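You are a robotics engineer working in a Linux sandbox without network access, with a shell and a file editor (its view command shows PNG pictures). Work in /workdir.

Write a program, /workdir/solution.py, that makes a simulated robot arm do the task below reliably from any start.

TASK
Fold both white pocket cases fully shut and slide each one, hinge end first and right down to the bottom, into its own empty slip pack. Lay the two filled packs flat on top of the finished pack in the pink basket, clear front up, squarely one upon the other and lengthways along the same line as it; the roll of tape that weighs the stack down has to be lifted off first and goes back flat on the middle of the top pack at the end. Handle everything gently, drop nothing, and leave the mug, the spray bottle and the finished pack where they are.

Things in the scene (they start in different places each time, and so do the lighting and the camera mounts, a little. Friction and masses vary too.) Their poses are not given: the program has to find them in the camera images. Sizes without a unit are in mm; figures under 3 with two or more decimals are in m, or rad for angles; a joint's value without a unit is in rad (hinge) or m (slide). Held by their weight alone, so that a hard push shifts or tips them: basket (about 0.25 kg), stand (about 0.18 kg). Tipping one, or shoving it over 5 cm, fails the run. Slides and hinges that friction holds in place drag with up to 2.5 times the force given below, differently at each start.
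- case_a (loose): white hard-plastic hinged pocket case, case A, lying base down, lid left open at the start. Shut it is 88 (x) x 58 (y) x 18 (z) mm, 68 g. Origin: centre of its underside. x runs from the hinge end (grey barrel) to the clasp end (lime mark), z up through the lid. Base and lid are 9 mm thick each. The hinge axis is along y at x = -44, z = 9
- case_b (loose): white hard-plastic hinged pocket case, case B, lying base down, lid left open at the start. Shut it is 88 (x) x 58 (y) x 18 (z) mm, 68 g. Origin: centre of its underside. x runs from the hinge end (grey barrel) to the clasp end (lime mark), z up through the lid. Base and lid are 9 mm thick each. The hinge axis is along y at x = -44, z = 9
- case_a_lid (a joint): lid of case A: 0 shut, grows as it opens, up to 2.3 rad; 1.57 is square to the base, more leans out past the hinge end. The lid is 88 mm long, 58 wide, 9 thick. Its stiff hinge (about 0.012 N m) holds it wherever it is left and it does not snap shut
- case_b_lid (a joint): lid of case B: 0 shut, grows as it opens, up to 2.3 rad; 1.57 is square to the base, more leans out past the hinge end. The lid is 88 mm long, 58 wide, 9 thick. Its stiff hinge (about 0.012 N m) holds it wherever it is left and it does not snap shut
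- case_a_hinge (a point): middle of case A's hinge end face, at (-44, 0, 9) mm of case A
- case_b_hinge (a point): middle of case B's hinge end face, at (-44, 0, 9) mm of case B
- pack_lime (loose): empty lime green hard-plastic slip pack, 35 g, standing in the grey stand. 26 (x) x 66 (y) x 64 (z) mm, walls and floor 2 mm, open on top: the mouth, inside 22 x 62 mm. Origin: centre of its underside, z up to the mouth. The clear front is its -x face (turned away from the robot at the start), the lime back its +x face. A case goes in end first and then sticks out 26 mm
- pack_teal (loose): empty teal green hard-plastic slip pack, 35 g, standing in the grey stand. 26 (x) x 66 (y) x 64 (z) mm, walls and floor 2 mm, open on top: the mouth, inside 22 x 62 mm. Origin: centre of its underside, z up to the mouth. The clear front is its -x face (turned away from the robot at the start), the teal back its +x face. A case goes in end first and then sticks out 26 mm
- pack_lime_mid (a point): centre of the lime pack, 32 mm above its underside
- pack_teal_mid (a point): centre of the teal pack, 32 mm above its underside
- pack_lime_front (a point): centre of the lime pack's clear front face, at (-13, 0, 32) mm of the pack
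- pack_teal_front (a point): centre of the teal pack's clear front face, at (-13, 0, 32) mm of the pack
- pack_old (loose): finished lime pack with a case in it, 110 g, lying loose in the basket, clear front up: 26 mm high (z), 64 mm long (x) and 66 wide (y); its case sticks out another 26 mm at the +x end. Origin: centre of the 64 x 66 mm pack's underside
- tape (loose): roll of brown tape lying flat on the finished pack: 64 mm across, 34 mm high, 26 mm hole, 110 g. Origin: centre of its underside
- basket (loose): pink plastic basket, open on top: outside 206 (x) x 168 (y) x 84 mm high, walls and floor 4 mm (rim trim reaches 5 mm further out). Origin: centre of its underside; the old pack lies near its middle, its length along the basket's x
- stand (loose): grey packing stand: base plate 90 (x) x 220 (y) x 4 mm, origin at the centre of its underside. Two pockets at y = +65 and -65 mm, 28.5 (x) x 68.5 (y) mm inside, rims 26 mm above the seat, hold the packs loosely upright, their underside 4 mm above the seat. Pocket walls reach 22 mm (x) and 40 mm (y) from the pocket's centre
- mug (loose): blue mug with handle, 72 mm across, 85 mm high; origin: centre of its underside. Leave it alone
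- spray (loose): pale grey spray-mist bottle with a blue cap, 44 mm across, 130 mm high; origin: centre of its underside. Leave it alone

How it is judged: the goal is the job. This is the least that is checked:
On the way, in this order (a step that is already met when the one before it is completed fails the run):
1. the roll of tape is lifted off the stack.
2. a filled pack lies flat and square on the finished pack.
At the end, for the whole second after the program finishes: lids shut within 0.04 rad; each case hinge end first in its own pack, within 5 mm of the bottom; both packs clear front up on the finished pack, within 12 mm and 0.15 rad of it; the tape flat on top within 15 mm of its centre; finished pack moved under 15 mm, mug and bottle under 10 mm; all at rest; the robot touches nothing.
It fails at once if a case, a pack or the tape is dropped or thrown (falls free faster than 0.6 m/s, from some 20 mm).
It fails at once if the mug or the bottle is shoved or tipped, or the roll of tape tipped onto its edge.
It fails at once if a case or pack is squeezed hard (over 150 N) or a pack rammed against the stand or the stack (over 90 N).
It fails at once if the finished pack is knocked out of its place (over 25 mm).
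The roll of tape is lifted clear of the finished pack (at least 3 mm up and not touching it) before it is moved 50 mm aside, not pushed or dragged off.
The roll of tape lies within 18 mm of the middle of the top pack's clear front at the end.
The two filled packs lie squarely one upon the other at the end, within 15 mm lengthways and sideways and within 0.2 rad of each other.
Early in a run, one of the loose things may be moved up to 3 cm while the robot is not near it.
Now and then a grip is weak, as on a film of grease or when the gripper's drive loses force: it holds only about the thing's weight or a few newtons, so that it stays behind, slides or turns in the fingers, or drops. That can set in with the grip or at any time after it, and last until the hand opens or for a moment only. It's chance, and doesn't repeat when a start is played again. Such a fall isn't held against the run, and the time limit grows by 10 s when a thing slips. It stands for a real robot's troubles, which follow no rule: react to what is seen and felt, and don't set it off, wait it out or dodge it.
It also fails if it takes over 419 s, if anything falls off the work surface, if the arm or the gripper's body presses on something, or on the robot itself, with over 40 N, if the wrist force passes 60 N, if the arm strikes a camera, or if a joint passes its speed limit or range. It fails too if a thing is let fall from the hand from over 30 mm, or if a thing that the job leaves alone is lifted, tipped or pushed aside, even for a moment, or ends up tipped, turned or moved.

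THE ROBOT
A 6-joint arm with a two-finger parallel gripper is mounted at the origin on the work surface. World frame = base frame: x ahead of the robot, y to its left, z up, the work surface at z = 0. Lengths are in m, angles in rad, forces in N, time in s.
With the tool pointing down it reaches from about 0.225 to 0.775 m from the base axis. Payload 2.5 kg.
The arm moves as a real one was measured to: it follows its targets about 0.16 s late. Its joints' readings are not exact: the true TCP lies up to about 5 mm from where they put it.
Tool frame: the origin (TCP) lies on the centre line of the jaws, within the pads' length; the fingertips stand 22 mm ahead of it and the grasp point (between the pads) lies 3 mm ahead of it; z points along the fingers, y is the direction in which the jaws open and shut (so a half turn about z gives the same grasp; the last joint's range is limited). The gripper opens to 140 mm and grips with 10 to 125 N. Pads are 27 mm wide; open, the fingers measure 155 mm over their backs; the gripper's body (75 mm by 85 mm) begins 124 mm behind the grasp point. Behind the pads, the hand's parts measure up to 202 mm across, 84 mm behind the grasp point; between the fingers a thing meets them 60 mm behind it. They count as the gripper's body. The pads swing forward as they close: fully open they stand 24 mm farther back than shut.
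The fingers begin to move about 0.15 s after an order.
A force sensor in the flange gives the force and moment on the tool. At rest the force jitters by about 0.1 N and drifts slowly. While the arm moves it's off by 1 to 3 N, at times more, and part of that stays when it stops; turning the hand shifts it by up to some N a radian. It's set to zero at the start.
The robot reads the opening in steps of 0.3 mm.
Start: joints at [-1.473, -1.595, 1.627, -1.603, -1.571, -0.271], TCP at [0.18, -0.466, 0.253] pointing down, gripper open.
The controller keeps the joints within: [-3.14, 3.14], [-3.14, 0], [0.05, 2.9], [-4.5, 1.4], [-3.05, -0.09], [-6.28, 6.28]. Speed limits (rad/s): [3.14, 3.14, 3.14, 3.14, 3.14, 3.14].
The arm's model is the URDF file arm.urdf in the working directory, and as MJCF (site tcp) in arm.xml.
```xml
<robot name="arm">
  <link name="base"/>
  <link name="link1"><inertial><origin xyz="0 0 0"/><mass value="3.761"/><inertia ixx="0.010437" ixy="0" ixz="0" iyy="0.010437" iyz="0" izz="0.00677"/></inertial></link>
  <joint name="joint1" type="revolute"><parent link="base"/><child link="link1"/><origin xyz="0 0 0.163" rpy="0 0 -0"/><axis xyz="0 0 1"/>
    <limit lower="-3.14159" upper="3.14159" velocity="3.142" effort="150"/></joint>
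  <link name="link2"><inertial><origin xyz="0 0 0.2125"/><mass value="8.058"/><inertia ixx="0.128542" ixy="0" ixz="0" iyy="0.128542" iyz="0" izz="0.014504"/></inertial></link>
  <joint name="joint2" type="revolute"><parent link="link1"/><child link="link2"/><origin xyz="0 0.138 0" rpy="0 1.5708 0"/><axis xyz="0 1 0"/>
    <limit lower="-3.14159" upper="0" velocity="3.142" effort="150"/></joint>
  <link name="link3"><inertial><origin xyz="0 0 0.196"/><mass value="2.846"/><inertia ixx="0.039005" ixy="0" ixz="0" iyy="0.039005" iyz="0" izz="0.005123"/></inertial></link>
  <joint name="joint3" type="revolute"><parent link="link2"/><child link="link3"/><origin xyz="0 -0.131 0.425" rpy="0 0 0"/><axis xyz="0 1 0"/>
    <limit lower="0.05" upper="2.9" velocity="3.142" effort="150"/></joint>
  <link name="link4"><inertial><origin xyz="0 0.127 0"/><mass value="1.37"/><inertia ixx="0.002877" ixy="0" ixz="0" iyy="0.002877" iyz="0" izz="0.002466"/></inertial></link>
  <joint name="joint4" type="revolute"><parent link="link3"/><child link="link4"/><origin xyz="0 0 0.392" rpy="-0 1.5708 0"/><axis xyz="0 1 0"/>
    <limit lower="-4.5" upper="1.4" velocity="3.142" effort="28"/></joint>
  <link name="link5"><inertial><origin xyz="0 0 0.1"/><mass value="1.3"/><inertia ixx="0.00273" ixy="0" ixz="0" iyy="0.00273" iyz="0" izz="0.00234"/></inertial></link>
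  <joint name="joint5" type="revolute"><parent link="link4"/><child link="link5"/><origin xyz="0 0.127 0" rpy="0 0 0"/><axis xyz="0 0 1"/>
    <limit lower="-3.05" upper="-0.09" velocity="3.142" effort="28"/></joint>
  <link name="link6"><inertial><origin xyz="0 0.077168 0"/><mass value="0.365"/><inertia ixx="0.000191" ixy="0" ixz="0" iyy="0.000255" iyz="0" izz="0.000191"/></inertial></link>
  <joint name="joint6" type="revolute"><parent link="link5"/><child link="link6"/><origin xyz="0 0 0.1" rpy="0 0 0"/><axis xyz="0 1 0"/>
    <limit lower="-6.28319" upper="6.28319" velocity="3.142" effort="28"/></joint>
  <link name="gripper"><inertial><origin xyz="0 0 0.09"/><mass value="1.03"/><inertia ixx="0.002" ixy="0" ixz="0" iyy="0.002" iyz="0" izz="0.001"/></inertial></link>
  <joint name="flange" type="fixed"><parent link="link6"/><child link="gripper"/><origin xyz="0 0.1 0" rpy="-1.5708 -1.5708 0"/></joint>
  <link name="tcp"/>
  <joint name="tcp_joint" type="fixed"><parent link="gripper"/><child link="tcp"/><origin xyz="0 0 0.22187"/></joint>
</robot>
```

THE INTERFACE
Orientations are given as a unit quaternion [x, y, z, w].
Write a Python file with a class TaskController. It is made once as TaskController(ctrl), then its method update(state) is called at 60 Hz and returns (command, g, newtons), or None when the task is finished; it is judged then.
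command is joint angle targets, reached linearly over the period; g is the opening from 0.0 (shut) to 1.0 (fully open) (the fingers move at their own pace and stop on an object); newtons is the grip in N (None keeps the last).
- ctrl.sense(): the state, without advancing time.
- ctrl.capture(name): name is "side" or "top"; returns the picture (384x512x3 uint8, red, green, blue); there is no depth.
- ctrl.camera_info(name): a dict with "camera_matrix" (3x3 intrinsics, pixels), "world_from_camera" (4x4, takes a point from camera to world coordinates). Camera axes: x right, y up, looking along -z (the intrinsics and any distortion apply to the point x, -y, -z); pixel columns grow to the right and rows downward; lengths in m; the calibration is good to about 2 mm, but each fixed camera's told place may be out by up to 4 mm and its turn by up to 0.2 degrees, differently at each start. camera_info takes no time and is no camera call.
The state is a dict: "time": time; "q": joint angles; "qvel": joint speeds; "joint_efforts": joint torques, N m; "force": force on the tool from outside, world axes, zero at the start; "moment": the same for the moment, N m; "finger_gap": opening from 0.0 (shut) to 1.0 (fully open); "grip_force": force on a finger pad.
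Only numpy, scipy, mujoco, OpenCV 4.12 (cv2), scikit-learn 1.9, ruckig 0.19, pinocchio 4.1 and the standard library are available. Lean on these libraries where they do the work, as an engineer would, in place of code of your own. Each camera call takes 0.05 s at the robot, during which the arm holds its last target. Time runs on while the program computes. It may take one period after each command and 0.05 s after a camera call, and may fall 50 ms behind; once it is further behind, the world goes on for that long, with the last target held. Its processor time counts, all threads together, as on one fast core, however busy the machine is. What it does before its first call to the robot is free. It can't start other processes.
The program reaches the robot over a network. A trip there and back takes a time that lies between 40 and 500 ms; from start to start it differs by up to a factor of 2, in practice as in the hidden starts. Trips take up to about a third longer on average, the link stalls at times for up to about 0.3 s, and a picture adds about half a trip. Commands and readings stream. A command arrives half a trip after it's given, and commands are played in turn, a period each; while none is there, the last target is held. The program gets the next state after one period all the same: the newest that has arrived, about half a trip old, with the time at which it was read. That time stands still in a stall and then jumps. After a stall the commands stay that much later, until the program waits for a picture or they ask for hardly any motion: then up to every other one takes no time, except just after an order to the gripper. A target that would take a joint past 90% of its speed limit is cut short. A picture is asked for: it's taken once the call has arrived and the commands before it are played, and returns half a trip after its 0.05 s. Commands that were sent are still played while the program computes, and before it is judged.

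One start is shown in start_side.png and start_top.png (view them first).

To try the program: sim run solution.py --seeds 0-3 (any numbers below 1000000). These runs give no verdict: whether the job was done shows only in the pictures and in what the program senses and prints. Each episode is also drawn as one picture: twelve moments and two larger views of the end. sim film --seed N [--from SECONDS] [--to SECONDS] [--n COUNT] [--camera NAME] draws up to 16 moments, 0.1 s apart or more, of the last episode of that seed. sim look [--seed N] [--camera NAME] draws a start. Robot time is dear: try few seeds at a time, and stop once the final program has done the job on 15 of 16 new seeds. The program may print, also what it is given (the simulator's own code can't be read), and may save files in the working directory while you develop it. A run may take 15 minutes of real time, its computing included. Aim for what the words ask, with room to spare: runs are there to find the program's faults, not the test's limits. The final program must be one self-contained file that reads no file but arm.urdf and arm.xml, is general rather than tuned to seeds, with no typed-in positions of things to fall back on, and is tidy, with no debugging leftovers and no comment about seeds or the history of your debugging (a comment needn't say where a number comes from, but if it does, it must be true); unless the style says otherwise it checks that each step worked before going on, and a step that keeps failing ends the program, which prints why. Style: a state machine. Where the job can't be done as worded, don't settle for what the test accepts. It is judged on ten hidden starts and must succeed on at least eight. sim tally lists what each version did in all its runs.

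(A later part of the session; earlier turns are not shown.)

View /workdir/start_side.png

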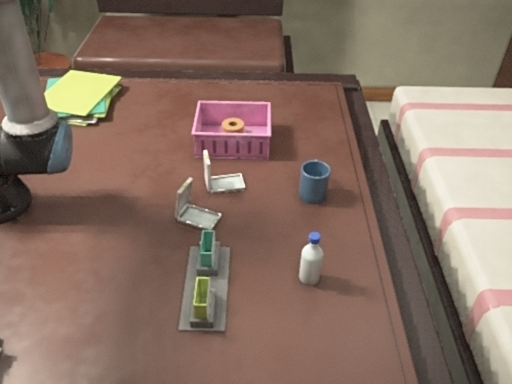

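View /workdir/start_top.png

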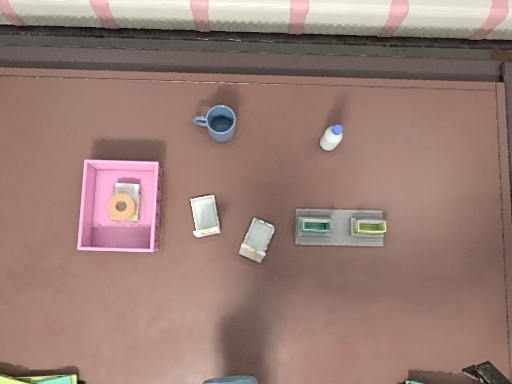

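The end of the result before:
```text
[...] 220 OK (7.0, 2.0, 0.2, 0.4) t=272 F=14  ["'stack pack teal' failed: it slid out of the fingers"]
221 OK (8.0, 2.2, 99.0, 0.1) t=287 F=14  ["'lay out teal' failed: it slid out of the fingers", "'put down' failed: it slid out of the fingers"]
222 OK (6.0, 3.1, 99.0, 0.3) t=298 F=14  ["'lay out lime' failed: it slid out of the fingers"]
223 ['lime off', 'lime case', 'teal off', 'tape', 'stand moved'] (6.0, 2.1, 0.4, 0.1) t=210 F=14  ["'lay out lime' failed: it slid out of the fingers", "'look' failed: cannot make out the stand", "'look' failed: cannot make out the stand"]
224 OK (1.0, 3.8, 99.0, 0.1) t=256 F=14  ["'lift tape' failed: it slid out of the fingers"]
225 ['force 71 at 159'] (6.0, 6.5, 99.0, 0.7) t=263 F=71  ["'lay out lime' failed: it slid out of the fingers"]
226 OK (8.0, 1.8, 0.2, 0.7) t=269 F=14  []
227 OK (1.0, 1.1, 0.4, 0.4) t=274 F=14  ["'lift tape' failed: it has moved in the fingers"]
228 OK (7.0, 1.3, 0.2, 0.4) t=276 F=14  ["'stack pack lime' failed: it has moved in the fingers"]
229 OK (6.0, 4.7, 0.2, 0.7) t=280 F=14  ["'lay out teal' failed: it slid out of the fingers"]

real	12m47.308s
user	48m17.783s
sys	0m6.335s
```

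```bash
cd /workdir; for s in 9 206 223 225; do echo == $s; grep -B2 -A14 '>>>' /tmp/my_$s.log | cut -c1-300; done; grep -h '##' /tmp/my_2[0-2]?.log | cut -c1-200 | head -40
```

```text
== 9
 144.5 s  lay out lime
          still 0.89 0.1
   >>> weak at 151.7 (6, np.float64(0.0), np.float64(99.0), np.float64(1.1))
 154.1 s  in hand 0.56 [ -4.6  -0.8 -11.3] 15.3 2 18 N 65.7
 154.1 s     again 0.92 [ -2.   -0.3 -29.1] 31.0
 161.2 s  'lay out lime' failed: it slid out of the fingers
 161.2 s  put down
 162.6 s  in hand 0.82 [ -1.5  -0.2 -13.2] 13.5 2 18 N 57.9
 162.6 s     again 0.80 [ -1.6  -0.3 -13.4] 13.6
 171.2 s  'put down' failed: it slid out of the fingers
 171.2 s  put down
      ## lime err 10 true [ 546. -190.   40.] up [-0.13  0.07  0.99] j0.00 | est pack [ 543. -186.   36.] up [0. 0. 1.] j0.000 ; case B err 104 true [ 521. -186.  101.] up [ 0.84 -0.12 -0.52] j-0.00 | est case [ 549. -190.   13.] up [0. 0. 1.] j0.000
 174.9 s  'look' failed: cannot find the case A
      ## lime err 9 true [ 546. -190.   39.] up [-0.12  0.05  0.99] j0.00 | est pack [ 543. -188.   36.] up [0. 0. 1.] j0.000 ; case B err 103 true [ 523. -189.  100.] up [ 0.85 -0.07 -0.52] j-0.00 | est case [ 549. -190.   13.] up [0. 0. 1.] j0.000
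 190.6 s  'look' failed: cannot find the case A
      ## lime err 7 true [ 547. -192.   37.] up [-0.12  0.    0.99] j0.00 | est pack [ 544. -191.   36.] up [0. 0. 1.] j0.000 ; case B err 100 true [ 525. -195.   98.] up [ 0.86  0.   -0.51] j-0.00 | est case [ 549. -190.   13.] up [0. 0. 1.] j0.000
 197.4 s  'look' failed: cannot find the case A
== 206
          still 0.92 0.2
  37.7 s  in hand 0.88 [-0.3 -0.  -0.4] 0.7 1 18 N 63.9
   >>> weak at 40.5 (1, np.float64(4.4), np.float64(99.0), 0.7)
  40.7 s  'lift tape' failed: it slid out of the fingers
  40.7 s  put down
      ## tape err 1 true [400. 260.  17.] up [0. 0. 1.] j0.00 | est tape [400. 261.  17.] up [0. 0. 1.] j0.000
  46.1 s  fold lid case A
          still 0.94 0.1
  61.2 s  press lid case A
  68.7 s  lid is down to -0.3 mm
  71.8 s  fold lid case B
          still 0.95 0.0
  81.7 s  press lid case B
  89.1 s  lid is down to -0.3 mm
  92.3 s  insert case A lime
          still 0.96 0.1
 100.6 s  in hand 0.95 [-0.2 -0.   0.1] 0.3 2 40 N 57.6
== 223
 144.9 s  lay out lime
          still 0.91 0.0
   >>> weak at 154.5 (6, np.float64(2.1), np.float64(0.4), 0.1)
 154.8 s  'lay out lime' failed: it slid out of the fingers
 154.8 s  put down
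 156.2 s  in hand 0.66 [ -0.3   0.  -40.4] 40.8 2 18 N 57.9
 156.2 s     again 0.91 [ -0.2   0.  -45.5] 46.0
 168.2 s  in hand 0.63 [ -4.    0.3 -10. ] 23.5 2 18 N 57.9
 168.2 s     again 0.68 [ -5.9   0.4 -13.7] 31.3
 177.6 s  set down False -8.0 mm
      ## lime err 72 true [674. -55.  31.] up [-0.73  0.   -0.69] j0.00 | est filled pack [600. -40.  12.] up [-1.  0.  0.] j0.001 ; teal err 201 true [ 683. -188.   36.] up [ 0. -0.  1.] j0.00 | est filled pack [ 531. -320.   44.] up [0. 0. 1.] j0.001
 182.4 s  'look' failed: cannot make out the stand
      ## lime err 72 true [674. -55.  31.] up [-0.73  0.   -0.69] j0.00 | est filled pack [600. -40.  12.] up [-1.  0.  0.] j0.001 ; teal err 201 true [ 683. -188.   36.] up [ 0. -0.  1.] j0.00 | est filled pack [ 531. -320.   44.] up [0. 0. 1.] j0.001
 184.0 s  'look' failed: cannot make out the stand
      ## lime err 72 true [674. -55.  31.] up [-0.73 -0.   -0.69] j0.00 | est filled pack [600. -40.  12.] up [-1.  0.  0.] j0.001 ; teal err 201 true [ 683. -188.   36.] up [ 0. -0.  1.] j0.00 | est filled pack [ 531. -320.   44.] up [0. 0. 1.] j0.001
 186.4 s  'look' failed: cannot make out the stand
      ## lime err 72 true [674. -55.  31.] up [-0.73 -0.   -0.69] j0.00 | est filled pack [600. -40.  12.] up [-1.  0.  0.] j0.001 ; teal err 201 true [ 683. -188.   36.] up [ 0. -0.  1.] j0.00 | est filled pack [ 531. -320.   44.] up [0. 0. 1.] j0.001
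== 225
          still 0.91 0.0
 154.6 s  in hand 0.96 [-0.4 -0.1 -0.3] 0.8 2 18 N 65.7
   >>> weak at 158.8 (6, np.float64(6.5), np.float64(99.0), 0.7)
 159.0 s  'lay out lime' failed: it slid out of the fingers
 159.0 s  put down
      ## lime err 0 true [584. -55.  13.] up [-1. -0. -0.] j0.00 | est filled pack [576. -55.  12.] up [-1.  0.  0.] j0.002
 165.0 s  stack pack lime
          still 0.96 0.1
 180.0 s  in hand 0.95 [-0.1  0.  -0.6] 1.5 1 18 N 65.7
 185.6 s  in hand 0.92 [0.2 0.  0.9] 1.7 1 18 N 65.7
 189.0 s  set down True 0.1 mm
 194.8 s  lay out teal
          still 0.91 0.1
 205.1 s  in hand 0.95 [-0.6 -0.1 -0.6] 1.3 2 18 N 65.7
 210.5 s  in hand 0.96 [-0.   0.   0.3] 0.5 2 18 N 65.7
 213.9 s  set down True 0.1 mm
 218.7 s  stack pack teal
      ## tape err 1 true [408. 301.  17.] up [ 0. -0.  1.] j0.00 | est tape [407. 302.  17.] up [0. 0. 1.] j0.000
      ## lime err 1 true [ 526. -206.   36.] up [-0.9  -0.02 -0.43] j0.00 | est filled pack [ 519. -205.   32.] up [-0.9  -0.01 -0.44] j0.002
      ## tape err 1 true [400. 360.  17.] up [0. 0. 1.] j0.00 | est tape [400. 361.  17.] up [0. 0. 1.] j0.000
      ## lime err 1 true [592. -60.  13.] up [-1.  0. -0.] j0.00 | est filled pack [584. -60.  12.] up [-1.  0.  0.] j0.001
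      ## tape err 1 true [400. 260.  17.] up [0. 0. 1.] j0.00 | est tape [400. 261.  17.] up [0. 0. 1.] j0.000
      ## case B err 18 true [578. -78.   9.] up [-0. -0. -1.] j-0.00 | est case [579. -79.   9.] up [0. 0. 1.] j0.012
      ## lime err 1 true [611. -60.  13.] up [-1.  0. -0.] j0.00 | est filled pack [603. -60.  12.] up [-1.  0.  0.] j0.001
      ## teal err 1 true [584.  44.  13.] up [-1.  0. -0.] j0.00 | est filled pack [581.  52.  12.] up [-1.  0.  0.] j0.003
      ## case B err 1 true [538. -95.   9.] up [ 0. -0.  1.] j-0.00 | est case [538. -96.   9.] up [0. 0. 1.] j0.020
      ## teal err 2 true [ 560. -128.   13.] up [-1. -0. -0.] j0.00 | est filled pack [ 552. -125.   12.] up [-1.  0.  0.] j0.001
      ## tape err 1 true [423. 300.  17.] up [-0. -0.  1.] j0.00 | est tape [422. 300.  17.] up [0. 0. 1.] j0.000
      ## tape err 1 true [553. 290.  47.] up [-0.  0.  1.] j0.00 | est tape [552. 290.  47.] up [0. 0. 1.] j0.000
      ## case B err 18 true [524. -57.   9.] up [-0. -0. -1.] j-0.00 | est case [524. -56.   9.] up [0. 0. 1.] j0.022
      ## case B err 18 true [501.  19.   9.] up [-0. -0. -1.] j-0.00 | est case [500.  20.   9.] up [0. 0. 1.] j0.019
      ## teal err 1 true [592. -62.  13.] up [-1.  0. -0.] j0.00 | est filled pack [585. -60.  12.] up [-1.  0.  0.] j0.002
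      ## teal err 1 true [591. -62.  13.] up [-1.  0. -0.] j0.00 | est filled pack [583. -61.  12.] up [-1.  0.  0.] j0.001
      ## teal err 2 true [588. -61.  13.] up [-1.  0. -0.] j0.00 | est filled pack [580. -59.  12.] up [-1.  0.  0.] j0.001
      ## teal err 2 true [ 565. -328.   36.] up [0. 0. 1.] j0.00 | est filled pack [ 566. -326.   44.] up [0. 0. 1.] j0.002
      ## lime err 72 true [674. -55.  31.] up [-0.73  0.   -0.69] j0.00 | est filled pack [600. -40.  12.] up [-1.  0.  0.] j0.001 ; teal err 201 true [ 683. -188.   36.] up [ 0. -0.  1.] j0.00 | est 
      ## lime err 72 true [674. -55.  31.] up [-0.73  0.   -0.69] j0.00 | est filled pack [600. -40.  12.] up [-1.  0.  0.] j0.001 ; teal err 201 true [ 683. -188.   36.] up [ 0. -0.  1.] j0.00 | est 
      ## lime err 72 true [674. -55.  31.] up [-0.73 -0.   -0.69] j0.00 | est filled pack [600. -40.  12.] up [-1.  0.  0.] j0.001 ; teal err 201 true [ 683. -188.   36.] up [ 0. -0.  1.] j0.00 | est 
      ## lime err 72 true [674. -55.  31.] up [-0.73 -0.   -0.69] j0.00 | est filled pack [600. -40.  12.] up [-1.  0.  0.] j0.001 ; teal err 201 true [ 683. -188.   36.] up [ 0. -0.  1.] j0.00 | est 
      ## lime err 72 true [674. -55.  31.] up [-0.73 -0.   -0.69] j0.00 | est filled pack [600. -40.  12.] up [-1.  0.  0.] j0.001 ; teal err 201 true [ 683. -188.   36.] up [ 0. -0.  1.] j0.00 | est 
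      ## lime err 72 true [674. -55.  31.] up [-0.73 -0.   -0.69] j0.00 | est filled pack [600. -40.  12.] up [-1.  0.  0.] j0.001 ; teal err 201 true [ 683. -188.   36.] up [ 0. -0.  1.] j0.00 | est 
      ## lime err 72 true [674. -55.  31.] up [-0.73 -0.   -0.69] j0.00 | est filled pack [600. -40.  12.] up [-1.  0.  0.] j0.001 ; teal err 201 true [ 683. -188.   36.] up [ 0. -0.  1.] j0.00 | est 
      ## lime err 72 true [674. -55.  31.] up [-0.73 -0.   -0.69] j0.00 | est filled pack [600. -40.  12.] up [-1.  0.  0.] j0.001 ; teal err 201 true [ 683. -188.   36.] up [ 0. -0.  1.] j0.00 | est 
      ## lime err 72 true [674. -55.  31.] up [-0.73 -0.   -0.69] j0.00 | est filled pack [600. -40.  12.] up [-1.  0.  0.] j0.001 ; teal err 201 true [ 683. -188.   36.] up [ 0. -0.  1.] j0.00 | est 
      ## lime err 72 true [674. -55.  31.] up [-0.73 -0.   -0.69] j0.00 | est filled pack [600. -40.  12.] up [-1.  0.  0.] j0.001 ; teal err 201 true [ 683. -188.   36.] up [ 0. -0.  1.] j0.00 | est 
      ## lime err 72 true [674. -55.  31.] up [-0.73 -0.   -0.69] j0.00 | est filled pack [600. -40.  12.] up [-1.  0.  0.] j0.001 ; teal err 201 true [ 683. -188.   36.] up [ 0. -0.  1.] j0.00 | est 
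      ## lime err 72 true [674. -55.  31.] up [-0.73 -0.   -0.69] j0.00 | est filled pack [600. -40.  12.] up [-1.  0.  0.] j0.001 ; teal err 201 true [ 683. -188.   36.] up [ 0. -0.  1.] j0.00 | est 
      ## tape err 0 true [379. 300.  17.] up [-0. -0.  1.] j0.00 | est tape [379. 300.  17.] up [0. 0. 1.] j0.000
      ## lime err 0 true [584. -55.  13.] up [-1. -0. -0.] j0.00 | est filled pack [576. -55.  12.] up [-1.  0.  0.] j0.002
      ## teal err 1 true [ 554. -105.   13.] up [-1. -0. -0.] j0.00 | est filled pack [ 545. -105.   12.] up [-1.  0.  0.] j0.002
```

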